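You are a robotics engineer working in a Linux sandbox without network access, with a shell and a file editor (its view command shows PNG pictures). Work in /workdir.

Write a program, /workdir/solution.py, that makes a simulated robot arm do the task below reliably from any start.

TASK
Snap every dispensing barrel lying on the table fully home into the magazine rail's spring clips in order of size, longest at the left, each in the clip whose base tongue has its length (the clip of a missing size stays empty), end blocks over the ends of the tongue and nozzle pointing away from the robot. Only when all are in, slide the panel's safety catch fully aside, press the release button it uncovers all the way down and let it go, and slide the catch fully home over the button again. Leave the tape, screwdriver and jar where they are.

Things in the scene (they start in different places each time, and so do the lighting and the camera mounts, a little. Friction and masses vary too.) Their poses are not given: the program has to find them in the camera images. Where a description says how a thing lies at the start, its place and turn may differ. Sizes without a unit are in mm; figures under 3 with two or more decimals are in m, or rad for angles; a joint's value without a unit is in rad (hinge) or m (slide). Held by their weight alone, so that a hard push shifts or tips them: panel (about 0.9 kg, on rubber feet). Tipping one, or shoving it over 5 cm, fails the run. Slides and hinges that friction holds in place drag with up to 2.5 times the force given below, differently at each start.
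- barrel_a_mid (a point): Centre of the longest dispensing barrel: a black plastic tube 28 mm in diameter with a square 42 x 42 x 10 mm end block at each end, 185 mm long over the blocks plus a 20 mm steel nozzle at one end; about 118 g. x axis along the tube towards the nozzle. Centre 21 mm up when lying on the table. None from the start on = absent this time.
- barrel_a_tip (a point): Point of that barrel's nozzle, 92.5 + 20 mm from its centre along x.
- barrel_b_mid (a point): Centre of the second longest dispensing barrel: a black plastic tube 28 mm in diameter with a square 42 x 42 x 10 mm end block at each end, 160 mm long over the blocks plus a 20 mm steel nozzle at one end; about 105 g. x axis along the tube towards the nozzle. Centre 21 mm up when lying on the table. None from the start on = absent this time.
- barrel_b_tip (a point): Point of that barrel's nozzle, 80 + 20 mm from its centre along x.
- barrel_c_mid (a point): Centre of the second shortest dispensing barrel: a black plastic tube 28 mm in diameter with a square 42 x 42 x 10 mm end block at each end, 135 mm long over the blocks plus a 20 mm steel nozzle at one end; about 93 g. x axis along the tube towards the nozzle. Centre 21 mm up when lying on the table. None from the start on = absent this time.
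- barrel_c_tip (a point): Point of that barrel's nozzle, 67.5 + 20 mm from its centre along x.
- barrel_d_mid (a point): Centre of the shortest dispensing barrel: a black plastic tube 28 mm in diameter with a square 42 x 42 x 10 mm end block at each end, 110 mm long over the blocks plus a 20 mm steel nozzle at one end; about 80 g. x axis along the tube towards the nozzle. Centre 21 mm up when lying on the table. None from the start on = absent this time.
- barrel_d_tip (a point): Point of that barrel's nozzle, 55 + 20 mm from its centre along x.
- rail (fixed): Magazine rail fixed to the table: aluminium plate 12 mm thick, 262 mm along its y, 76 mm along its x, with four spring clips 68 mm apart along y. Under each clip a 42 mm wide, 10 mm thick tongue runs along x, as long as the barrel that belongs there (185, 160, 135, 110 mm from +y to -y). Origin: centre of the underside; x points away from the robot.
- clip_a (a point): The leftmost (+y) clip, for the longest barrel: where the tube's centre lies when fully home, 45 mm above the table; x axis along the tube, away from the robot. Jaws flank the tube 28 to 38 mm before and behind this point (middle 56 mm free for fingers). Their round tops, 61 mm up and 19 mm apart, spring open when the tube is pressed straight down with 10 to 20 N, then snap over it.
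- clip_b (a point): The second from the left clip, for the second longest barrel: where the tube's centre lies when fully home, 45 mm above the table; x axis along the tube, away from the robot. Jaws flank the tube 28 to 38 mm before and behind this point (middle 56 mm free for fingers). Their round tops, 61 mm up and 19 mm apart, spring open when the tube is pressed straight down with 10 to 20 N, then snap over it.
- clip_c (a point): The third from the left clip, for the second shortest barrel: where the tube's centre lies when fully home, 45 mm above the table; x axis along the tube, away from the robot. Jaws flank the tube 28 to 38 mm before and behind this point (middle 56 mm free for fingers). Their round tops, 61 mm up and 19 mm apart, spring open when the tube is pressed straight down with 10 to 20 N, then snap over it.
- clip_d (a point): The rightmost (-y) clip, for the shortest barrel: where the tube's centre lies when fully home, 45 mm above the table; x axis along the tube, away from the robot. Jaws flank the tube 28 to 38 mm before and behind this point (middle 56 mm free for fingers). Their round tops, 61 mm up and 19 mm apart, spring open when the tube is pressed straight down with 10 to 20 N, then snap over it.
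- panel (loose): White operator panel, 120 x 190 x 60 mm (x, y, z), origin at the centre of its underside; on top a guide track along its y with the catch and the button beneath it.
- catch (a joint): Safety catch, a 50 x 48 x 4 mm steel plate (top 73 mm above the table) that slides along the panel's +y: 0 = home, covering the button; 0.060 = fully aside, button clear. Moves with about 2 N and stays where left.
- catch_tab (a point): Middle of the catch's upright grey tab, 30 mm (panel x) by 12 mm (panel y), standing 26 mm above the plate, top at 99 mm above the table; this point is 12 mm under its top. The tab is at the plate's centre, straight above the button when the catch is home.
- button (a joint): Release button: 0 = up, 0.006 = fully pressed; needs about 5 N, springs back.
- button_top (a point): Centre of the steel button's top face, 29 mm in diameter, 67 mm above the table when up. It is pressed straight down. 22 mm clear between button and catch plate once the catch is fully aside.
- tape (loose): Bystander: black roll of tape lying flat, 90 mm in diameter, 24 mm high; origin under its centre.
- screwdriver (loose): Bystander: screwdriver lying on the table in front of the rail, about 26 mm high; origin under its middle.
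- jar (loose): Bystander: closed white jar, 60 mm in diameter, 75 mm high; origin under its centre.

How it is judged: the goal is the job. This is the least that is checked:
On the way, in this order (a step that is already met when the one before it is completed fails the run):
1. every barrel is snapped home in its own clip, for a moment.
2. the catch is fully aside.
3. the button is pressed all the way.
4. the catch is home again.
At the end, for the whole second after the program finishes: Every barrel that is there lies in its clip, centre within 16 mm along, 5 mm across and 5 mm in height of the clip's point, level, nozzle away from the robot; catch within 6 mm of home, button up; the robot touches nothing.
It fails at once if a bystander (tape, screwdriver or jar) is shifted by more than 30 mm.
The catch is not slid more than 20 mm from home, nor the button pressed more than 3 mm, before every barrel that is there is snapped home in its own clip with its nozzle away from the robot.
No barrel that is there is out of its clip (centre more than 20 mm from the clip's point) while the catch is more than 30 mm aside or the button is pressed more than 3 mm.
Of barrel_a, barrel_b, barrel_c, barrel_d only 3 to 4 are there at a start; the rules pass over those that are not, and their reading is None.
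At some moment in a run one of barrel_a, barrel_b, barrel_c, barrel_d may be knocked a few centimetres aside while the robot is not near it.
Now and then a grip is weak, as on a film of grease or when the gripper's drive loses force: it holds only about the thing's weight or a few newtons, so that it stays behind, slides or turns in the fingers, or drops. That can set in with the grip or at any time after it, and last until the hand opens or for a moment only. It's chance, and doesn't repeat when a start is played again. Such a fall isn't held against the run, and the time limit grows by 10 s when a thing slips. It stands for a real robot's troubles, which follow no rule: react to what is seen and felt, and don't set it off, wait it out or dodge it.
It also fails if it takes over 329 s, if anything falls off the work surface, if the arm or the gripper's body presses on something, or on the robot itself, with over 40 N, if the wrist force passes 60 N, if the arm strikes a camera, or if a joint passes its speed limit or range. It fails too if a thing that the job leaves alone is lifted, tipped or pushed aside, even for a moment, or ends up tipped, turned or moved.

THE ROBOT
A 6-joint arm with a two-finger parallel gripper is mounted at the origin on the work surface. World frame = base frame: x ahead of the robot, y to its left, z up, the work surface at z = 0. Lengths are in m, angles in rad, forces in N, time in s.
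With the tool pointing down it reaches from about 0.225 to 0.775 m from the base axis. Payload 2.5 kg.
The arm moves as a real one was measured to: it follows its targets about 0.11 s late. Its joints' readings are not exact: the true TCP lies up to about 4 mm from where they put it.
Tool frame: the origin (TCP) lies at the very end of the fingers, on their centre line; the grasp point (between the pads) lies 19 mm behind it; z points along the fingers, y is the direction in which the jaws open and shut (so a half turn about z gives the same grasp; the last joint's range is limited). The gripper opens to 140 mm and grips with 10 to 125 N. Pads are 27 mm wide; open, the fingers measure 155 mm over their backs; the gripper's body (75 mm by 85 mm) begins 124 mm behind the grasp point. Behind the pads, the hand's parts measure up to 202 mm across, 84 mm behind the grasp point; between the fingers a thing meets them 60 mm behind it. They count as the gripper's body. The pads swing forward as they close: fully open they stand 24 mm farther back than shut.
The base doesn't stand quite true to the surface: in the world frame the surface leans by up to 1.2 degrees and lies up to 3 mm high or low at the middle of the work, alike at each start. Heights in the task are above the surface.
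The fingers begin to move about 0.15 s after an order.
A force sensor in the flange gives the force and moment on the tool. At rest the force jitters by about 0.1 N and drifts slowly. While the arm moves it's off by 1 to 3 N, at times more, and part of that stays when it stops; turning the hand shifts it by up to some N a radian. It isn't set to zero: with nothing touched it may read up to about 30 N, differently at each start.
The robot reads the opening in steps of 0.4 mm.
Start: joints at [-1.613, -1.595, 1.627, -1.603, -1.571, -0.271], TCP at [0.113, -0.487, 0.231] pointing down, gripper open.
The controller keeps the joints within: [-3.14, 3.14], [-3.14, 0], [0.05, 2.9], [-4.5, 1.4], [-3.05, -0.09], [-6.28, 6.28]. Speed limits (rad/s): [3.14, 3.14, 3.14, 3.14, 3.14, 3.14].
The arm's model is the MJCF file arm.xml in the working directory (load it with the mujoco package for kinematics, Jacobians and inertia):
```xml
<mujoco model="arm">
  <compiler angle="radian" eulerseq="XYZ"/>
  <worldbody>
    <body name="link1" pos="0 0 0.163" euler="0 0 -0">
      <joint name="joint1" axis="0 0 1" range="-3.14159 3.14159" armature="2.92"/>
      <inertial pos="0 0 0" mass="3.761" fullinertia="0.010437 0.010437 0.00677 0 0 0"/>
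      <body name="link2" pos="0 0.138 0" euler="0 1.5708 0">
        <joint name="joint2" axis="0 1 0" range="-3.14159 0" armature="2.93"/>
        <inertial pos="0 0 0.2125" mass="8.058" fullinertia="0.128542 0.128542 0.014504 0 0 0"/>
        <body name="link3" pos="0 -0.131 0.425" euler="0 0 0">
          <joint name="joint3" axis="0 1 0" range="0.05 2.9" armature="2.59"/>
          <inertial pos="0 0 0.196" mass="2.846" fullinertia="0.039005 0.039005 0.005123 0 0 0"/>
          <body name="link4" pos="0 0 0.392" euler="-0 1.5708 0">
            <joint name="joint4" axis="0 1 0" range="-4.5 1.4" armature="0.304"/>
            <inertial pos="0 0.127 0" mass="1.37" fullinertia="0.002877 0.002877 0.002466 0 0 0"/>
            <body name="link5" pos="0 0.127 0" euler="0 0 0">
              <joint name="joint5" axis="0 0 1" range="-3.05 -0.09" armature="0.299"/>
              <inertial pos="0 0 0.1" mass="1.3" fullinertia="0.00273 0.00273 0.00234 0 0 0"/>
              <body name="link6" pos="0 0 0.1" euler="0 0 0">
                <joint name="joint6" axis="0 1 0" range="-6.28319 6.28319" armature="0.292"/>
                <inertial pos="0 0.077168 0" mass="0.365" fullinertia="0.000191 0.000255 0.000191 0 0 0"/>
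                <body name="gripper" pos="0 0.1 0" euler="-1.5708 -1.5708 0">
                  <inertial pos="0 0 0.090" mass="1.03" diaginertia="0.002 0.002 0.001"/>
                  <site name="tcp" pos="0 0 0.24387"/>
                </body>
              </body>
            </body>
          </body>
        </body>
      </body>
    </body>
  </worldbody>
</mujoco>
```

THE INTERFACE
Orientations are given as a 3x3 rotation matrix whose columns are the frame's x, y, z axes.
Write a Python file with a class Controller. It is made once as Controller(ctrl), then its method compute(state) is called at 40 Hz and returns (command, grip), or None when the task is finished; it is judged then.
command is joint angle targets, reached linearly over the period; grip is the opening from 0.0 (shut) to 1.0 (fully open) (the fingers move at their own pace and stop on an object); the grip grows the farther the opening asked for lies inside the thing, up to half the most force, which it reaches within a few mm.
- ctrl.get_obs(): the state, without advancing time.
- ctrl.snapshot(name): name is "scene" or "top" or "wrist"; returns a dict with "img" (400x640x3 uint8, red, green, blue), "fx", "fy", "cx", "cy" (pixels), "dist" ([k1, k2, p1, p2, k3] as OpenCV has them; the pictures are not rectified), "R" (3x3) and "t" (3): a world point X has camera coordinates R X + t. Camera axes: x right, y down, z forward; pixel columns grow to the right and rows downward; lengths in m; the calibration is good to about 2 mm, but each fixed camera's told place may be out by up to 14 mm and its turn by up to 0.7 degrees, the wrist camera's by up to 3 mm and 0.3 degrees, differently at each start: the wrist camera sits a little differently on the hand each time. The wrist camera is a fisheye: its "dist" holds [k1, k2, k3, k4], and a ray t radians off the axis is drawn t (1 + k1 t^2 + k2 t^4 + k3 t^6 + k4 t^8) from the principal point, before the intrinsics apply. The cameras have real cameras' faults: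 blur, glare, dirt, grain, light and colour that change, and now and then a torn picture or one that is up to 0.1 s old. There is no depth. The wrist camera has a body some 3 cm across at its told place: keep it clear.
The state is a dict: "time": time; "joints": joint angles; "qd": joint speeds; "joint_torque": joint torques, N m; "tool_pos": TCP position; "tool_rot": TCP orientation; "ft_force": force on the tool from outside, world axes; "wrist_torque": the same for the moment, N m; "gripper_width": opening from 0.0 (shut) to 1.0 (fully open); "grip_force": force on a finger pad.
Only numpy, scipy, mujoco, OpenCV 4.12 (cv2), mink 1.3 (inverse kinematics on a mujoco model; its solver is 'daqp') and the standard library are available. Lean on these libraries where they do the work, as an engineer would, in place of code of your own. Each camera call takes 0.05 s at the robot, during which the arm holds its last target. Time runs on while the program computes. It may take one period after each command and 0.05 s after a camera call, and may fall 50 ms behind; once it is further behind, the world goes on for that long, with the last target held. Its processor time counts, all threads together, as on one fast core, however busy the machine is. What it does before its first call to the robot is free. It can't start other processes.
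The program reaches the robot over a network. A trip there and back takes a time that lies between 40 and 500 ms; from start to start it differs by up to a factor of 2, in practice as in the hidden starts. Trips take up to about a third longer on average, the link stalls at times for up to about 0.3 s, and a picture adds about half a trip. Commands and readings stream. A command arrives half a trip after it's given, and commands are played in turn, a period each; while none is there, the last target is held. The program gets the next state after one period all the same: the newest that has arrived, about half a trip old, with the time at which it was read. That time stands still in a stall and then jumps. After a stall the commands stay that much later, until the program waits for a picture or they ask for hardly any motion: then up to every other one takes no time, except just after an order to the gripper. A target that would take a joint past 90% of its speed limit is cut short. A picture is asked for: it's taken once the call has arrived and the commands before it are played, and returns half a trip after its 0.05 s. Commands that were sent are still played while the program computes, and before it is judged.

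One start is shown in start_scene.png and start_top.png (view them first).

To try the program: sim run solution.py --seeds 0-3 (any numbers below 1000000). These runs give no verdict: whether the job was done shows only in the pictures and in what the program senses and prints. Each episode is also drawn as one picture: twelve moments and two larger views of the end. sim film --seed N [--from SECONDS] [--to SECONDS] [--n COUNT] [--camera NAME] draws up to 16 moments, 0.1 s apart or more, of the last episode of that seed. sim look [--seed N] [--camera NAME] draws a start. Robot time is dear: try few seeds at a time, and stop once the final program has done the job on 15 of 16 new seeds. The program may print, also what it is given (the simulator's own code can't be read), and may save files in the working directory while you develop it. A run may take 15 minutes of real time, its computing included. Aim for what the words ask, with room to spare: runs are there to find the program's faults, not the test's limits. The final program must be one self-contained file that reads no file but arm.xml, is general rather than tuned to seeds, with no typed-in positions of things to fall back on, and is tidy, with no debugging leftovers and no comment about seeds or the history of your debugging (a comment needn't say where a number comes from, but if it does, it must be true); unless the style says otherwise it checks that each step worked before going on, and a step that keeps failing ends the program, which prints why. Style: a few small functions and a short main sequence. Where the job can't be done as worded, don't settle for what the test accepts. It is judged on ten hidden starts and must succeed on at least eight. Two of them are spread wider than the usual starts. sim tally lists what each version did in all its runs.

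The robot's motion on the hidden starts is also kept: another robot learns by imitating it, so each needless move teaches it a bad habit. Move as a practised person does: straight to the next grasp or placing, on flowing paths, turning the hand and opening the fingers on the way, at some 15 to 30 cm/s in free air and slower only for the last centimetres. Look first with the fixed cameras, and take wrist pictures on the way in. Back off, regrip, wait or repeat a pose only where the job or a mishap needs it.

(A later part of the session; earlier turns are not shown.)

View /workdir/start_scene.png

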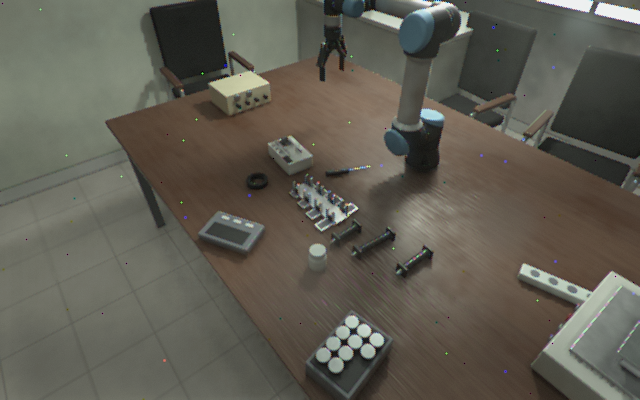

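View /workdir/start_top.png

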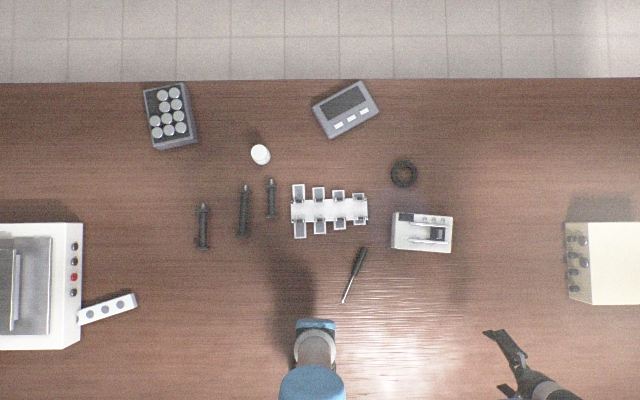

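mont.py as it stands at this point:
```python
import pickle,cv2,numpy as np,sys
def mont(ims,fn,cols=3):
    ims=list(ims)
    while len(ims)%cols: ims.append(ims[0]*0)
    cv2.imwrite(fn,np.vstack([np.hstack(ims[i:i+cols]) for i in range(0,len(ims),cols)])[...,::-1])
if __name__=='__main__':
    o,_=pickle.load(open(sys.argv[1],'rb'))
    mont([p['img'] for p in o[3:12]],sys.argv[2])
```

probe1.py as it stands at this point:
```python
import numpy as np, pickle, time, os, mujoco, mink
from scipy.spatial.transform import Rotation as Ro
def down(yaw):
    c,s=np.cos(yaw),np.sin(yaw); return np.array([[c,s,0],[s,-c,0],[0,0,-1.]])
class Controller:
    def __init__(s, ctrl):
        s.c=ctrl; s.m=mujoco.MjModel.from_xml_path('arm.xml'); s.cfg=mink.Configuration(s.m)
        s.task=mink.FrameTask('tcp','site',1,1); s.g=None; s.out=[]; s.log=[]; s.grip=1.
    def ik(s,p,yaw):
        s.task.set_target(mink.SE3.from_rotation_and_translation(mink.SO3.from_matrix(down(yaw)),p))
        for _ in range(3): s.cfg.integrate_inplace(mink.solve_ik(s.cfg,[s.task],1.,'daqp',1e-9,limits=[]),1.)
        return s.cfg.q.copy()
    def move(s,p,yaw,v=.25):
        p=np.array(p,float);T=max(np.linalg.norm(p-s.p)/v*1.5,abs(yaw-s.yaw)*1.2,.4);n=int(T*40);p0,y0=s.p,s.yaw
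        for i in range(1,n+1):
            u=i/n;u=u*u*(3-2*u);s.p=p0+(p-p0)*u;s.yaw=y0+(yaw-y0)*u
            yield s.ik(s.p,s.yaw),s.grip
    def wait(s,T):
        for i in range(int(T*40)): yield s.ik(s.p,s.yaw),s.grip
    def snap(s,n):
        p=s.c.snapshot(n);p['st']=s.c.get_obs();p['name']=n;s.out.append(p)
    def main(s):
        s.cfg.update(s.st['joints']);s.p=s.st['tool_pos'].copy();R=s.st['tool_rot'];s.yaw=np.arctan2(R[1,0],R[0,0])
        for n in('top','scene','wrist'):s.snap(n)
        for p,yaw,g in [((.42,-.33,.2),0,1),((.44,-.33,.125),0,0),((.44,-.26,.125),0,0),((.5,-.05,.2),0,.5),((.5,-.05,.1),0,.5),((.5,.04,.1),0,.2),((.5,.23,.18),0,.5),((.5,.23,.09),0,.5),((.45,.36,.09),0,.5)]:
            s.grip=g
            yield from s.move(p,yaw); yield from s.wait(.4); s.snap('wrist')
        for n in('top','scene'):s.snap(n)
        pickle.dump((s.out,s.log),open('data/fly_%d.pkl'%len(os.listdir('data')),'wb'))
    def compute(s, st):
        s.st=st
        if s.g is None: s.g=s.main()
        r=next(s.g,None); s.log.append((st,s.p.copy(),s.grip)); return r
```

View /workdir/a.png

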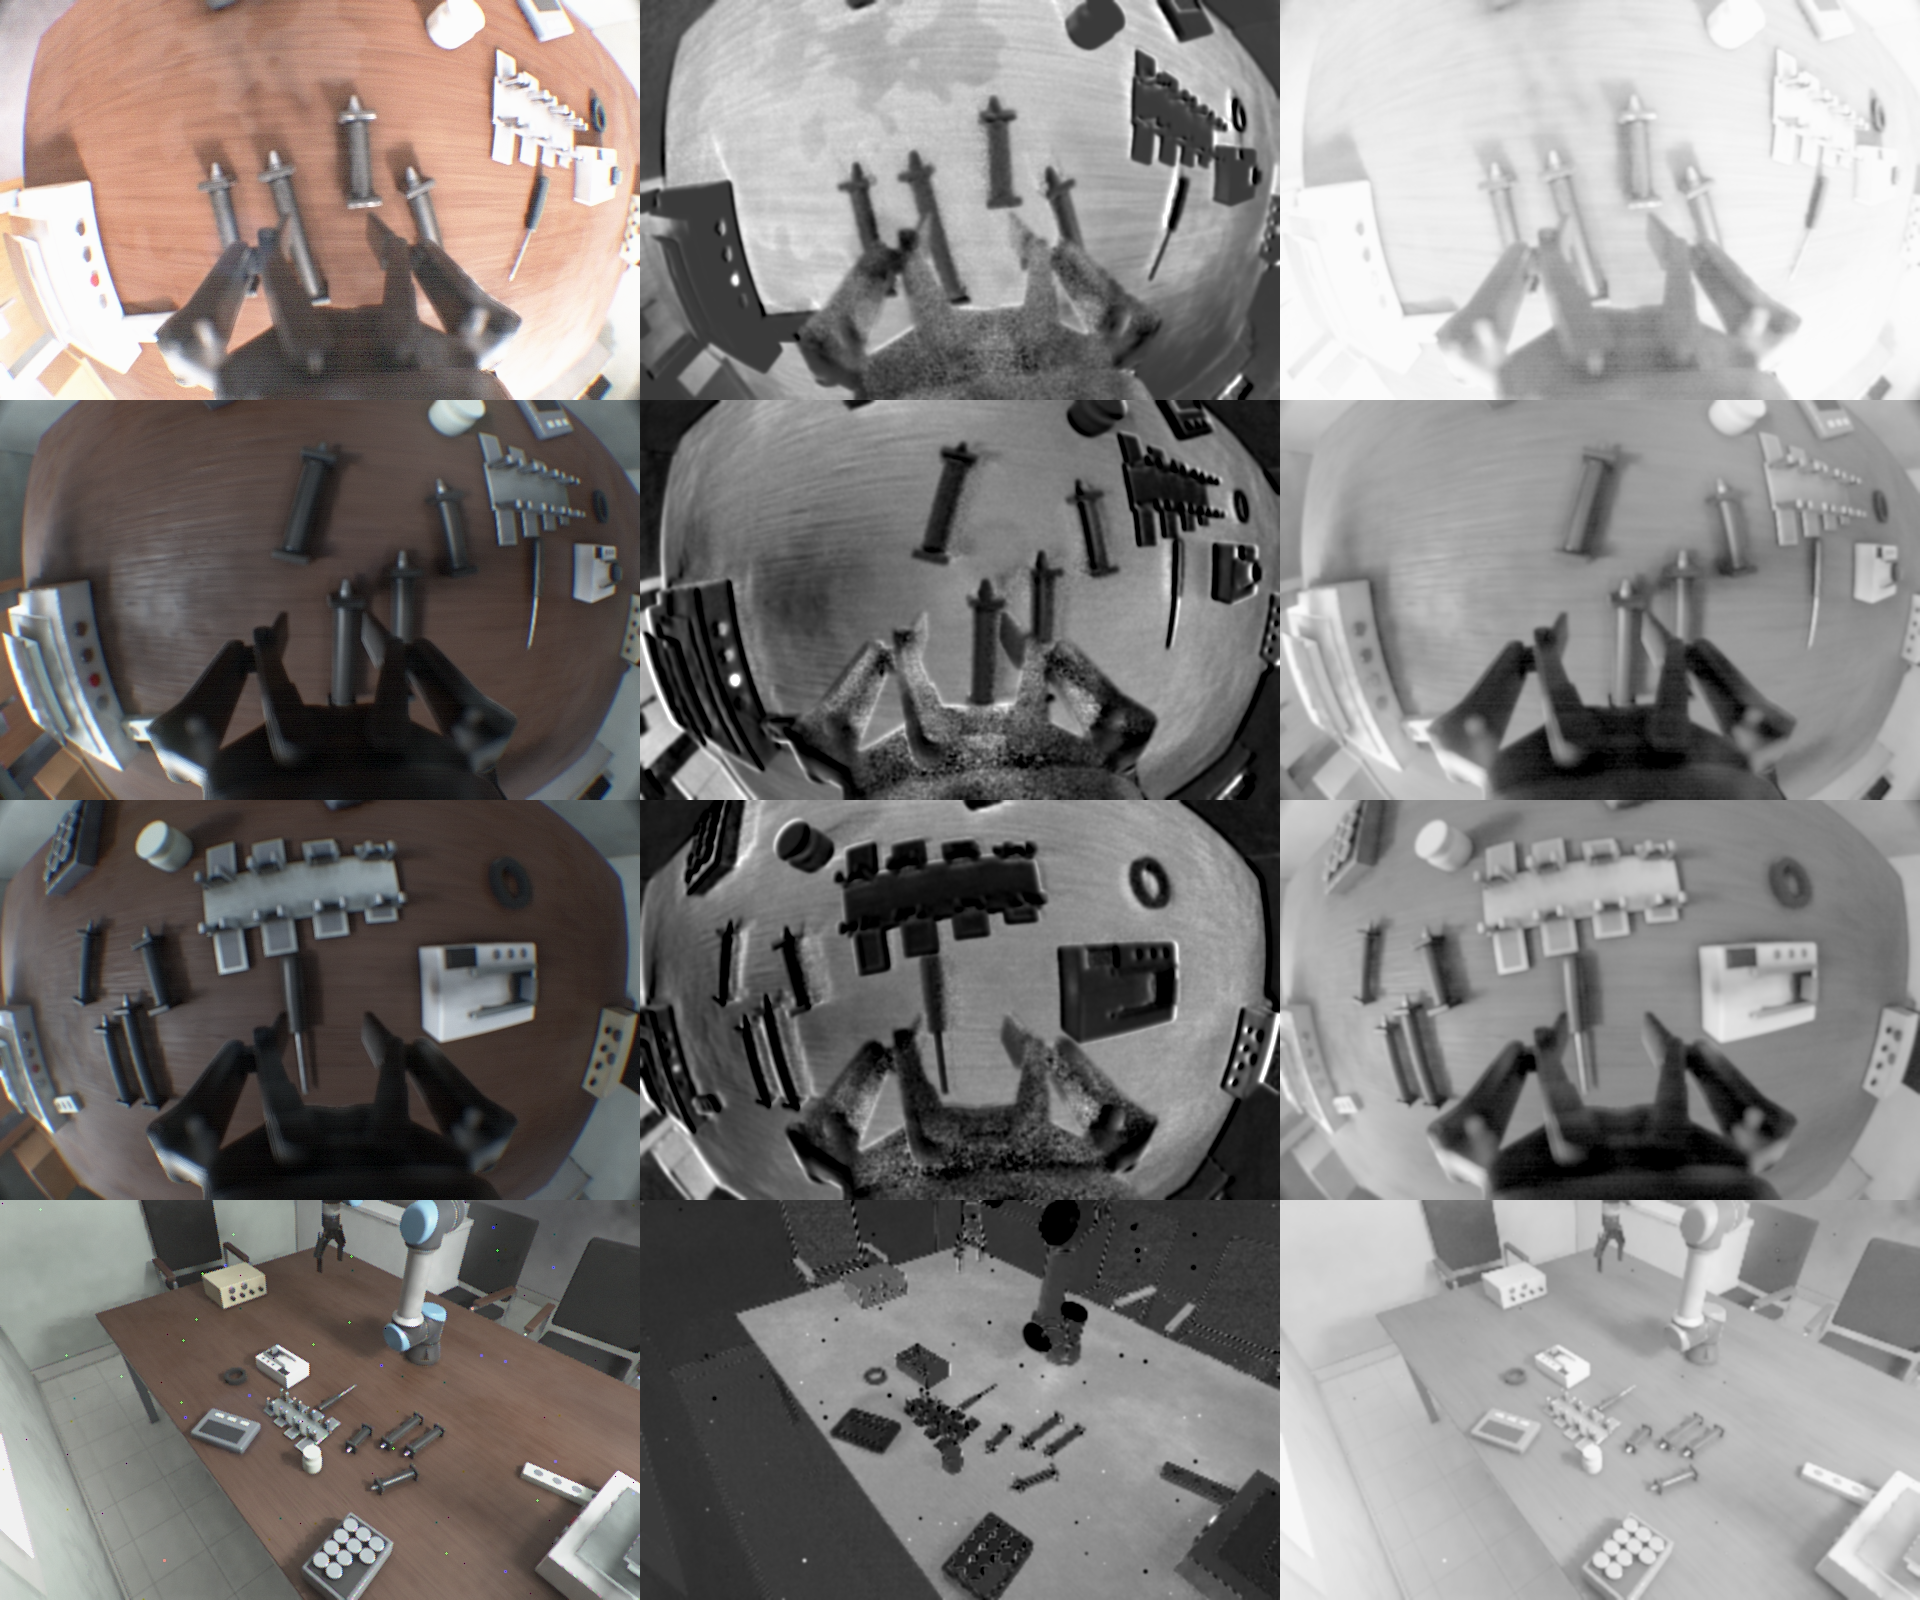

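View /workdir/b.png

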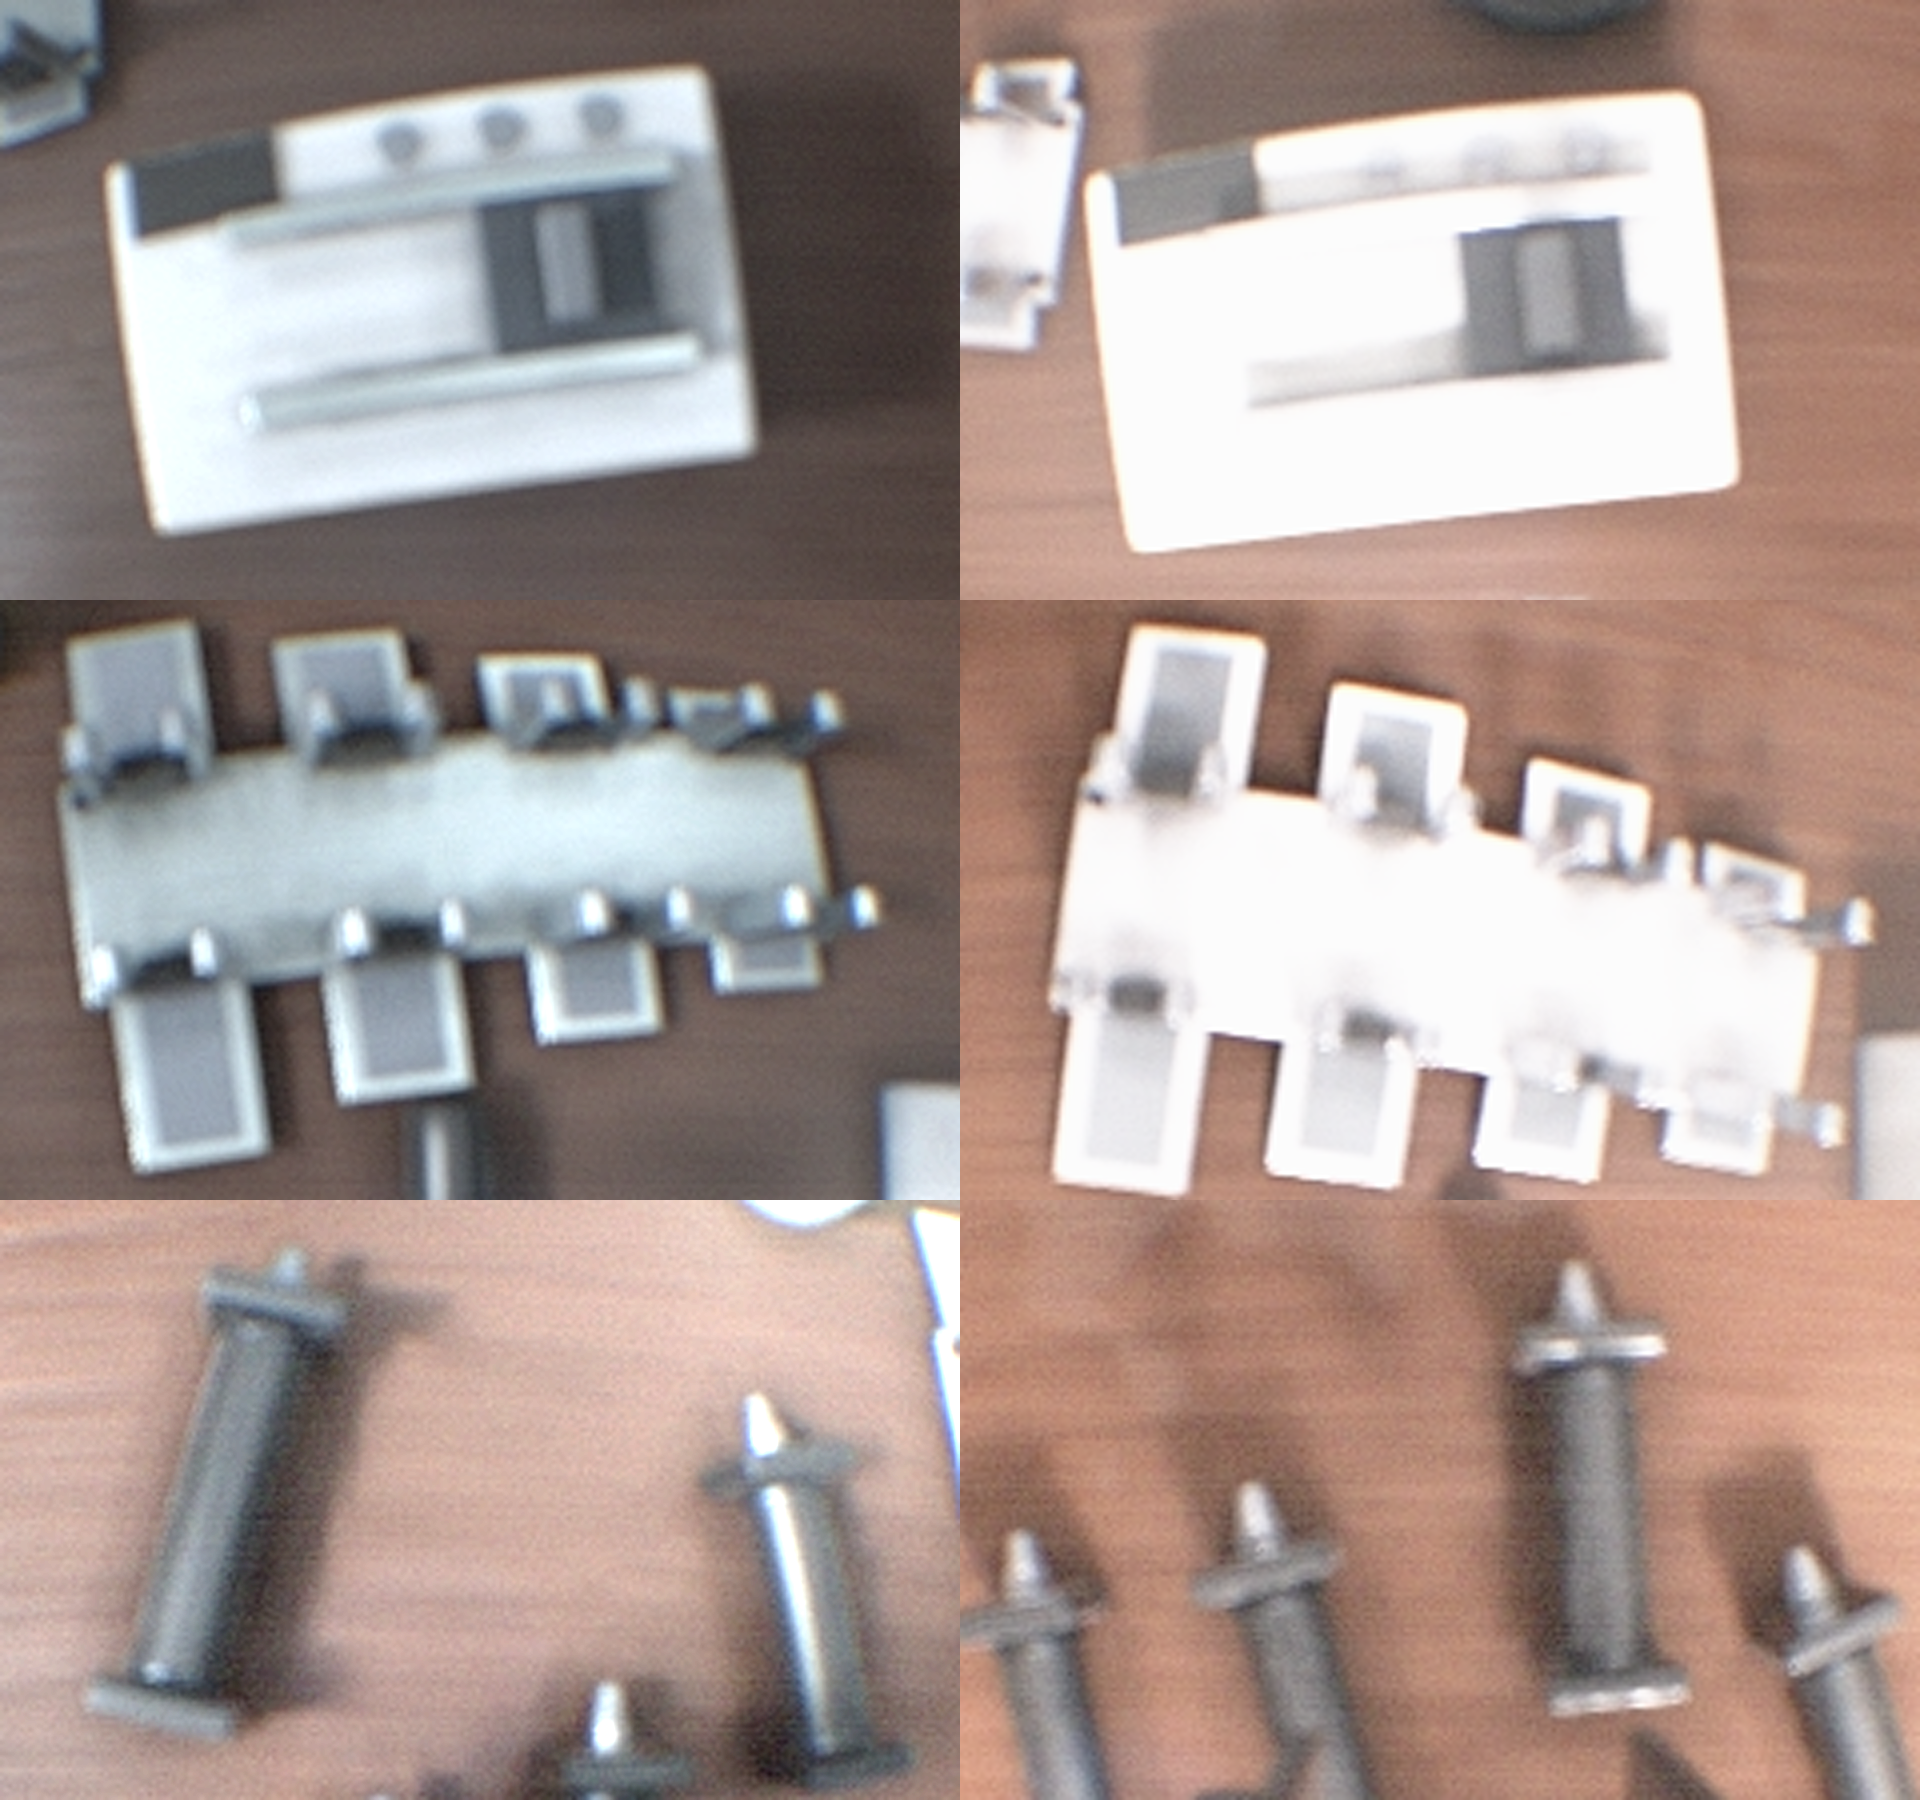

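```bash
cd /workdir; python - <<'E'
s=open('probe1.py').read()
a=s.index("        for n in('top','scene','wrist')");b=s.index("    def compute")
s=s[:a]+"""        for n in('top','scene','top'):s.snap(n)
        s.grip=.45
        yield from s.move((.45,-.2,.2),-.3,.5); yield from s.move((.4,.25,.16),0,.5); yield from s.wait(.3); s.snap('wrist')
        for n in('top','scene'):s.snap(n)
        fn='data/sv_%d.pkl'%int(time.time()*1000);print(fn)
        pickle.dump((s.out,s.log),open(fn,'wb'))
"""+s[b:]
open('probe2.py','w').write(s)
E
sim run probe2.py --seeds 11-13; sim run probe2.py --seeds 20,22,23,31,32; ls data
```

```bash
cd /workdir; cat > orth.py <<'E'
import pickle,cv2,numpy as np
from mont import mont
def proj(p,X):
    K=np.array([[p['fx'],0,p['cx']],[0,p['fy'],p['cy']],[0,0,1]]);Y=X.reshape(-1,3)@p['R'].T+p['t']
    f=cv2.fisheye.projectPoints if len(p['dist'])==4 else cv2.projectPoints
    return f(Y[:,None],np.zeros(3),np.zeros(3),K,p['dist'])[0].reshape(X.shape[:-1]+(2,))
def ortho(p,c,z,yaw=0,res=.0004,n=(500,640)):
    a,b=np.mgrid[:n[0],:n[1]];x=(n[0]/2-a)*res;y=(n[1]/2-b)*res
    X=np.stack([c[0]+x*np.cos(yaw)-y*np.sin(yaw),c[1]+x*np.sin(yaw)+y*np.cos(yaw),x*0+z],-1)
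    im=cv2.remap(p['img'],proj(p,X).astype(np.float32),None,cv2.INTER_CUBIC)
    for k in range(-16,17):
        if abs(k*25)<n[1]/2: im[::6,int(n[1]/2+k*25)]=(255,0,0) if k%5==0 else (0,200,0)
        if abs(k*25)<n[0]/2: im[int(n[0]/2+k*25),::6]=(255,0,0) if k%5==0 else (0,200,0)
    return im
if __name__=='__main__':
    o=pickle.load(open('data/fly_2.pkl','rb'))[0];o1=pickle.load(open('data/fly_1.pkl','rb'))[0]
    mont([ortho(o[4],(.46,-.283),.06,.11),ortho(o[5],(.46,-.283),.06,.11),ortho(o[4],(.46,-.283),.073,.11),ortho(o1[4],(.455,-.283),.06,.11),ortho(o[7],(.6,-.01),.01,.12),ortho(o[8],(.6,-.01),.01,.12)],'a.png')
E
python orth.py
```

View /workdir/a.png

```text
seed 11: ran (5.08 s)
  peaks (forces smoothed over 0.04 s; joint_speed as a share of its limit): {'wrist_N': 1.75, 'joint_speed': 0.37}
  printed:
    data/sv_1799215683784.pkl
seed 12: ran (4.96 s)
  peaks (forces smoothed over 0.04 s; joint_speed as a share of its limit): {'wrist_N': 1.75, 'joint_speed': 0.37}
  printed:
    data/sv_1799215683699.pkl
seed 13: ran (5.03 s)
  peaks (forces smoothed over 0.04 s; joint_speed as a share of its limit): {'wrist_N': 1.75, 'joint_speed': 0.37}
  printed:
    data/sv_1799215683936.pkl
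seed 11 drawn, picture: /workdir/pics/film_6_11.png
seed 12 drawn, picture: /workdir/pics/film_6_12.png
seed 13 drawn, picture: /workdir/pics/film_6_13.png
3 run
seed 20: ran (5.12 s)
  peaks (forces smoothed over 0.04 s; joint_speed as a share of its limit): {'wrist_N': 1.75, 'joint_speed': 0.37}
  printed:
    data/sv_1799215699072.pkl
seed 22: ran (4.94 s)
  peaks (forces smoothed over 0.04 s; joint_speed as a share of its limit): {'wrist_N': 1.75, 'joint_speed': 0.37}
  printed:
    data/sv_1799215698036.pkl
seed 23: ran (5.18 s)
  peaks (forces smoothed over 0.04 s; joint_speed as a share of its limit): {'wrist_N': 1.75, 'joint_speed': 0.37}
  printed:
    data/sv_1799215699977.pkl
seed 31: ran (5.16 s)
  peaks (forces smoothed over 0.04 s; joint_speed as a share of its limit): {'wrist_N': 1.75, 'joint_speed': 0.37}
  printed:
    data/sv_1799215699334.pkl
seed 32: ran (5.03 s)
  peaks (forces smoothed over 0.04 s; joint_speed as a share of its limit): {'wrist_N': 1.75, 'joint_speed': 0.37}
  printed:
    data/sv_1799215709053.pkl
seed 20 drawn, picture: /workdir/pics/film_11_20.png
seed 22 drawn, picture: /workdir/pics/film_11_22.png
seed 23 drawn, picture: /workdir/pics/film_11_23.png
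seed 31 drawn, picture: /workdir/pics/film_11_31.png
seed 32 drawn, picture: /workdir/pics/film_11_32.png
5 run
fly_1.pkl
fly_2.pkl
start_0.pkl
sv_1799215683699.pkl
sv_1799215683784.pkl
sv_1799215683936.pkl
sv_1799215698036.pkl
sv_1799215699072.pkl
sv_1799215699334.pkl
sv_1799215699977.pkl
sv_1799215709053.pkl
```

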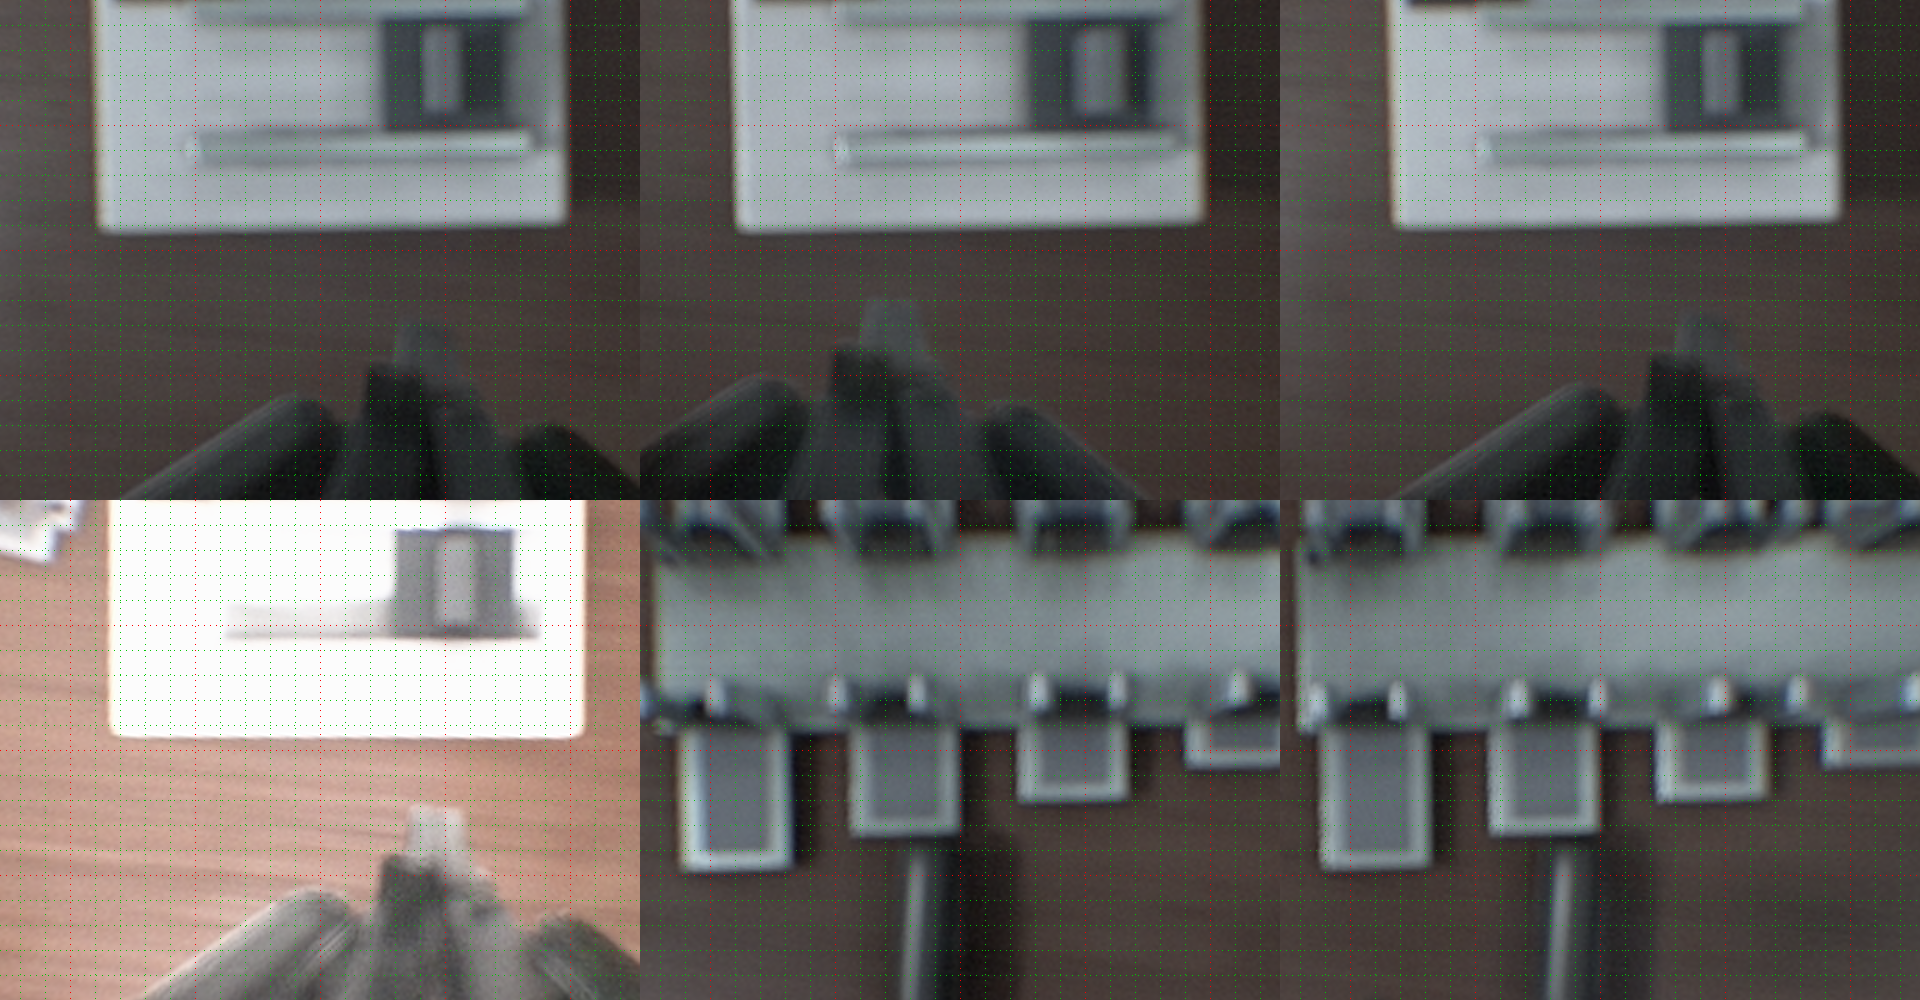

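```bash
cd /workdir; cat > vis.py <<'E'
import itertools
from typing import NamedTuple

import cv2
import numpy as np
from scipy.spatial.transform import Rotation

cv2.setNumThreads(1)

# ---------------------------------------------------------------- the things
# A pose is (x, y, z, yaw, pitch); a shape is a list of convex parts, each an array of corners.

LENGTHS = {"a": 0.185, "b": 0.160, "c": 0.135, "d": 0.110}
CLIP_Y = {"a": 0.102, "b": 0.034, "c": -0.034, "d": -0.102}
LYING_Z, SEATED_Z = 0.021, 0.045
TAB_Y, CATCH_TRAVEL = -0.043, 0.060


def box(x, y, z):
    return np.array(list(itertools.product(x, y, z)), float)


def rod(x0, x1, r0, r1):
    turn = np.linspace(0, 2 * np.pi, 16, endpoint=False)
    return np.array([(x, r * np.cos(t), r * np.sin(t)) for x, r in ((x0, r0), (x1, r1)) for t in turn])


def both(half):
    return -half, half


class Model(NamedTuple):
    parts: list        # their joint outline is matched to the picture
    shades: list       # per part: the picture's channel in which it is darker than what lies round it
    clutter: list = []  # parts that only hide the outline


def barrel_model(length):
    h, side = length / 2, both(0.021)
    return Model([rod(0.01 - h, h - 0.01, 0.014, 0.014), box((-h, 0.01 - h), side, side),
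                  box((h - 0.01, h), side, side), rod(h, h + 0.02, 0.007, 0.003)],
                 ["black", "black", "black", "grey"])


BARRELS = {name: barrel_model(length) for name, length in LENGTHS.items()}
SCREWDRIVER = Model([rod(-0.05, 0.05, 0.013, 0.013), rod(0.05, 0.15, 0.004, 0.004)], ["black", "grey"])
RAIL = Model([box(both(0.038), both(0.131), (0, 0.012))]
             + [box(both(LENGTHS[n] / 2), (y - 0.021, y + 0.021), (0, 0.010)) for n, y in CLIP_Y.items()],
             ["white"] * 5,
             [box((x - 0.005, x + 0.005), (y - 0.022, y + 0.022), (0.012, 0.064))
              for y in CLIP_Y.values() for x in both(0.033)])
PANEL = Model([box(both(0.060), both(0.095), (0.002, 0.060))], ["white"],
              [box(both(0.015), (TAB_Y - 0.006, TAB_Y + 0.006), (0.073, 0.099))])
CATCH = Model([box(both(0.022), both(0.024), (0.069, 0.073))], ["dark"],
              [box(both(0.015), both(0.006), (0.073, 0.099))])


def rotation(pose):
    return Rotation.from_euler("ZY", pose[3:5]).as_matrix()


def to_world(pose, points):
    return np.asarray(points) @ rotation(pose).T + pose[:3]


def placed(pose, parts):
    turn = rotation(pose)
    return [part @ turn.T + pose[:3] for part in parts]


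def wrap(angle):
    return (angle + np.pi) % (2 * np.pi) - np.pi


def hand_parts(state):
    """Rough shape of what the wrist camera sees of the hand, in the world frame."""
    gap = 0.07 * state["gripper_width"]
    parts = [box(both(0.040), both(0.064), (-0.20, -0.135))]
    for side in both(1):
        parts.append(box(both(0.014), (side * gap, side * (gap + 0.009)), (-0.075, 0)))
        knuckle = box(both(0.018), (side * gap, side * (gap + 0.035)), (-0.085, -0.060))
        parts.append(np.vstack([knuckle, box(both(0.020), (side * 0.014, side * 0.07), (-0.15, -0.135))]))
    return [part @ state["tool_rot"].T + state["tool_pos"] for part in parts]


# ---------------------------------------------------------------- seeing


class Fit(NamedTuple):
    pose: np.ndarray
    quality: float     # 1: the whole outline lies on an even edge; about 0.4: chance
    support: float     # metres of outline that lie on an edge


class View:
    """One picture. The wood is red and the things are neutral, so redness outlines them, shadow or not."""

    def __init__(self, shot, hidden=()):
        self.R, self.t, self.dist = (np.array(shot[key], float) for key in ("R", "t", "dist"))
        self.K = np.array([[shot["fx"], 0, shot["cx"]], [0, shot["fy"], shot["cy"]], [0, 0, 1.0]])
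        self.lens = cv2.fisheye if len(self.dist) == 4 else cv2
        self.eye = -self.R.T @ self.t
        self.hidden = list(hidden)
        smooth = cv2.GaussianBlur(shot["img"].astype(np.float32), (0, 0), 0.8)
        red, green, blue = cv2.split(cv2.log(smooth + 12))
        redness = red - 0.5 * (green + blue)
        self.channels = {"black": redness + 0.35 * red, "grey": redness, "white": redness - 0.5 * green,
                         "dark": 0.5 * green}

    def pixels(self, points):
        local = (points @ self.R.T + self.t)[:, None]
        return self.lens.projectPoints(local, np.zeros(3), np.zeros(3), self.K, self.dist)[0][:, 0]

    def on_plane(self, points, z):
        """Where the rays through these points meet the level plane at height z."""
        rays = points - self.eye
        return self.eye[:2] + rays[:, :2] * (z - self.eye[2]) / rays[:, 2:]

    def plan(self, shade, corner, size, step, z):
        """The channel as a map of the plane at height z; columns run along x and rows along y."""
        to_camera = np.column_stack([self.R[:, 0] * step, self.R[:, 1] * step, self.R @ (*corner, z) + self.t])
        maps = self.lens.initUndistortRectifyMap(self.K, self.dist, np.linalg.inv(to_camera), np.eye(3),
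                                                 size, cv2.CV_32FC1)
        image = cv2.remap(self.channels[shade], *maps, cv2.INTER_LINEAR, borderMode=cv2.BORDER_REPLICATE)
        covered = stencil(self, self.hidden, corner, size, step, z)
        image[covered > 0] = np.median(image[covered == 0]) if not covered.all() else 0
        return image


def stencil(view, parts, corner, size, step, z):
    mask = np.zeros(size[::-1], np.uint8)
    for part in parts:
        cells = (view.on_plane(part, z) - corner) / step
        cv2.fillConvexPoly(mask, cv2.convexHull(np.int32(np.round(cells * 16))), 1, shift=4)
    return mask


def propose(view, model, low, high, z, yaws, count, step=0.005):
    """Best places for the model between the corners low and high, by correlating its silhouette."""
    level = z + model.parts[0][:, 2].mean()
    margin = max(np.linalg.norm(part, axis=1).max() for part in model.parts) + 0.03
    pad = int(margin / step)
    corner = np.array(low) - pad * step
    size = tuple(int(n) + 2 * pad + 1 for n in (np.array(high) - low) / step)
    image = view.plan(model.shades[0], corner, size, step, level)
    image -= image.mean()
    middle = (np.array(low) + high) / 2
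    scores = []
    for yaw in yaws:
        parts = placed(np.array([*middle, z, yaw, 0]), model.parts)
        inside = stencil(view, parts, middle - pad * step, (2 * pad + 1,) * 2, step, level)
        window = cv2.dilate(inside, cv2.getStructuringElement(cv2.MORPH_ELLIPSE, (7, 7)))
        x, y, w, h = cv2.boundingRect(window)
        weight = np.float32(window / window.sum())[y:y + h, x:x + w]
        share = inside.sum() / window.sum()
        pattern = np.float32(weight * (share - inside[y:y + h, x:x + w]) / np.sqrt(share * (1 - share)))
        crop = image[y:size[1] - 2 * pad + y + h - 1, x:size[0] - 2 * pad + x + w - 1]
        match, mean, square = (cv2.matchTemplate(a, b, cv2.TM_CCORR)
                               for a, b in ((crop, pattern), (crop, weight), (crop * crop, weight)))
        scores.append(match / np.sqrt(np.maximum(square - mean ** 2, 0) + 0.04 ** 2))
    best, which = np.max(scores, axis=0), np.argmax(scores, axis=0)
    found = []
    for _ in range(count):
        _, score, _, (col, row) = cv2.minMaxLoc(best)
        found.append((score, np.array([low[0] + col * step, low[1] + row * step, z, yaws[which[row, col]], 0])))
        cv2.circle(best, (col, row), int(0.035 / step), -1, -1)
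    return found


def hull_of(view, part, z):
    """The part's silhouette on the plane z: corner indices, outward normals and their offsets."""
    flat = view.on_plane(part, z)
    order = cv2.convexHull(np.float32(flat), returnPoints=False)[:, 0]
    sides = flat[np.roll(order, -1)] - flat[order]
    lengths = np.linalg.norm(sides, axis=1) + 1e-9
    normals = sides[:, ::-1] * (1, -1) / lengths[:, None]
    return order, normals, (normals * flat[order]).sum(1), lengths


SPACING = 0.003


def outline(view, model, pose, hidden):
    """Points along the visible silhouette: world positions, outward directions and part numbers."""
    parts, z = placed(pose, model.parts), pose[2]
    hulls = [hull_of(view, part, z) for part in parts]
    points, outward, owner = [], [], []
    for number, (part, (order, normals, _, lengths)) in enumerate(zip(parts, hulls)):
        run = np.r_[0, np.cumsum(lengths)]
        along = np.arange(SPACING / 2, run[-1], SPACING)
        side = np.searchsorted(run, along) - 1
        share = ((along - run[side]) / lengths[side])[:, None]
        points.append(part[order][side] * (1 - share) + part[np.roll(order, -1)][side] * share)
        outward.append(normals[side])
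        owner.append(np.full(len(side), number))
    points, outward, owner = np.vstack(points), np.vstack(outward), np.concatenate(owner)
    flat, seen = view.on_plane(points, z) + 0.002 * outward, np.ones(len(points), bool)
    for _, normals, offsets, _ in hulls:
        seen &= (flat @ normals.T - offsets).max(1) > 0
    for part in [*placed(pose, model.clutter), *view.hidden, *hidden]:
        _, normals, offsets, _ = hull_of(view, part, z)
        seen &= (flat @ normals.T - offsets).max(1) > 0.002
    return points[seen], np.c_[outward[seen], np.zeros(seen.sum())], owner[seen]


def refine(view, model, pose, slack, hidden=(), widths=(4, 3, 2, 1.5, 1.2, 1, 1, 1)):
    """Pull the model's outline onto the picture's edges; slack is how far each pose value may be out."""
    points, outward, owner = outline(view, model, pose, hidden)
    if len(points) < 12:
        return Fit(pose, 0.0, 0.0)
    local = (points - pose[:3]) @ rotation(pose)
    spots = view.pixels(points)
    along = view.pixels(points + np.cross(outward, (0, 0, 1e-3))) - spots
    normals = along[:, ::-1] * (1, -1) / np.linalg.norm(along, axis=1)[:, None]
    normals *= np.sign(((view.pixels(points + 1e-3 * outward) - spots) * normals).sum(1))[:, None]
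    free = np.diag(slack)[np.array(slack) > 0]
    gain = np.array([((view.pixels(to_world(pose + 0.01 * move, local)) - spots) * normals).sum(1) * 100
                     for move in free]).T
    reach = np.arange(-12, 12.1, 0.5)
    grid = np.float32(spots[:, None] + reach[:, None] * normals[:, None])
    profile = np.zeros(grid.shape[:2], np.float32)
    for number, shade in enumerate(model.shades):
        if (owner == number).any():
            profile[owner == number] = cv2.remap(view.channels[shade], grid[owner == number], None,
                                                 cv2.INTER_LINEAR, borderMode=cv2.BORDER_REPLICATE)
    edges, reach = profile[:, 4:] - profile[:, :-4], reach[2:-2]
    typical = np.median(edges.max(1)) + 1e-6
    pull = np.clip(edges / typical, 0, 1.5) ** 2
    change = np.zeros(len(free))
    for width in np.repeat(widths, 2):
        weights = pull * np.exp(-0.5 * ((reach - (gain @ change)[:, None]) / width) ** 2)
        trust = weights.sum(1) / width / 4
        change = np.linalg.solve((gain.T * trust) @ gain + 4 * np.eye(len(free)), gain.T @ (weights @ reach) / width / 4)
    index = np.clip(np.round((gain @ change - reach[0]) * 2).astype(int), 0, len(reach) - 1)
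    found = edges[np.arange(len(index)), index]
    level = max(np.percentile(found, 60), 0.03)
    agreement = np.clip(found / level, -1, 1)
    return Fit(pose + change @ free, agreement.mean(), (agreement - 0.4).sum() * SPACING)
E
cat > tv.py <<'E'
import pickle,glob,time,sys
from vis import *
from mont import mont
def draw(im,v,model,pose,col,S=1,off=(0,0),hid=()):
    p,_,_=outline(v,model,pose,hid)
    if len(p):
        for u in v.pixels(p): cv2.circle(im,tuple(np.int32(((u-off+.5)*S-.5).round())),0,col,-1)
def mk(p): return View(p,hand_parts(p['st']) if p['name']=='wrist' else ())
np.set_printoptions(precision=4,suppress=True,linewidth=150)
if __name__=='__main__':
  ims=[]
  for fn in sorted(glob.glob('data/sv*')):
    o=pickle.load(open(fn,'rb'))[0]
    for i,off in((0,(140,110)),(1,(180,110)),(3,(140,20))):
        p=o[i];v=mk(p);im=cv2.resize(p['img'][off[1]:off[1]+200,off[0]:off[0]+340],None,fx=2,fy=2,interpolation=cv2.INTER_CUBIC)
        print(fn,p['name'])
        t=time.process_time()
        if i<3:
          for nm,M in(('rail',RAIL),('panel',PANEL)):
            s,ps=propose(v,M,(.25,-.55),(.75,.3),0,np.radians(np.arange(-48,49,8)),1)[0]
            f=refine(v,M,ps,(.02,.02,0,.1,0));f=refine(v,M,f.pose,(.02,.02,0,.1,0));draw(im,v,M,f.pose,(0,255,0),2,off);print('  ',nm,round(s,2),f.pose,round(f.quality,2))
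        t1=time.process_time()
        pr=propose(v,BARRELS['c'],(.25,-.2),(.75,.65),.021,np.radians(np.arange(-90,90,10)),7)
        t2=time.process_time()
        for s,ps in pr:
            fs=[]
            for n,M in [*BARRELS.items(),('s',SCREWDRIVER)]:
                for fl in(0,np.pi):
                  for sh in (-1,0,1):
                    q=ps+(0,0,0,fl,0);q[:3]=to_world(q,(sh*.02,0,0))
                    f=refine(v,M,q,(.02,.02,0,.1,0));f=refine(v,M,f.pose,(.02,.02,0,.1,0),widths=(1.5,1));fs.append((f.support,n,f,M))
            fs.sort(key=lambda a:-a[0]);_,n,f,M=fs[0]
            print('  ',round(s,2),n,f.pose,round(f.quality,2),round(f.support,3),[(b,round(float(a),3)) for a,b,c,_ in fs if b!=n][:1])
            draw(im,v,M,f.pose,(0,255,255) if f.quality>.7 else (255,0,0),2,off);cv2.putText(im,n,tuple(np.int32((v.pixels(f.pose[None,:3])[0]-off)*2+(10,0))),0,.6,(255,255,0))
        print('   t',t1-t,t2-t1,time.process_time()-t2)
        ims.append(im)
  mont(ims[:12],'a.png');mont(ims[12:],'b.png')
E
OMP_NUM_THREADS=1 python tv.py
```

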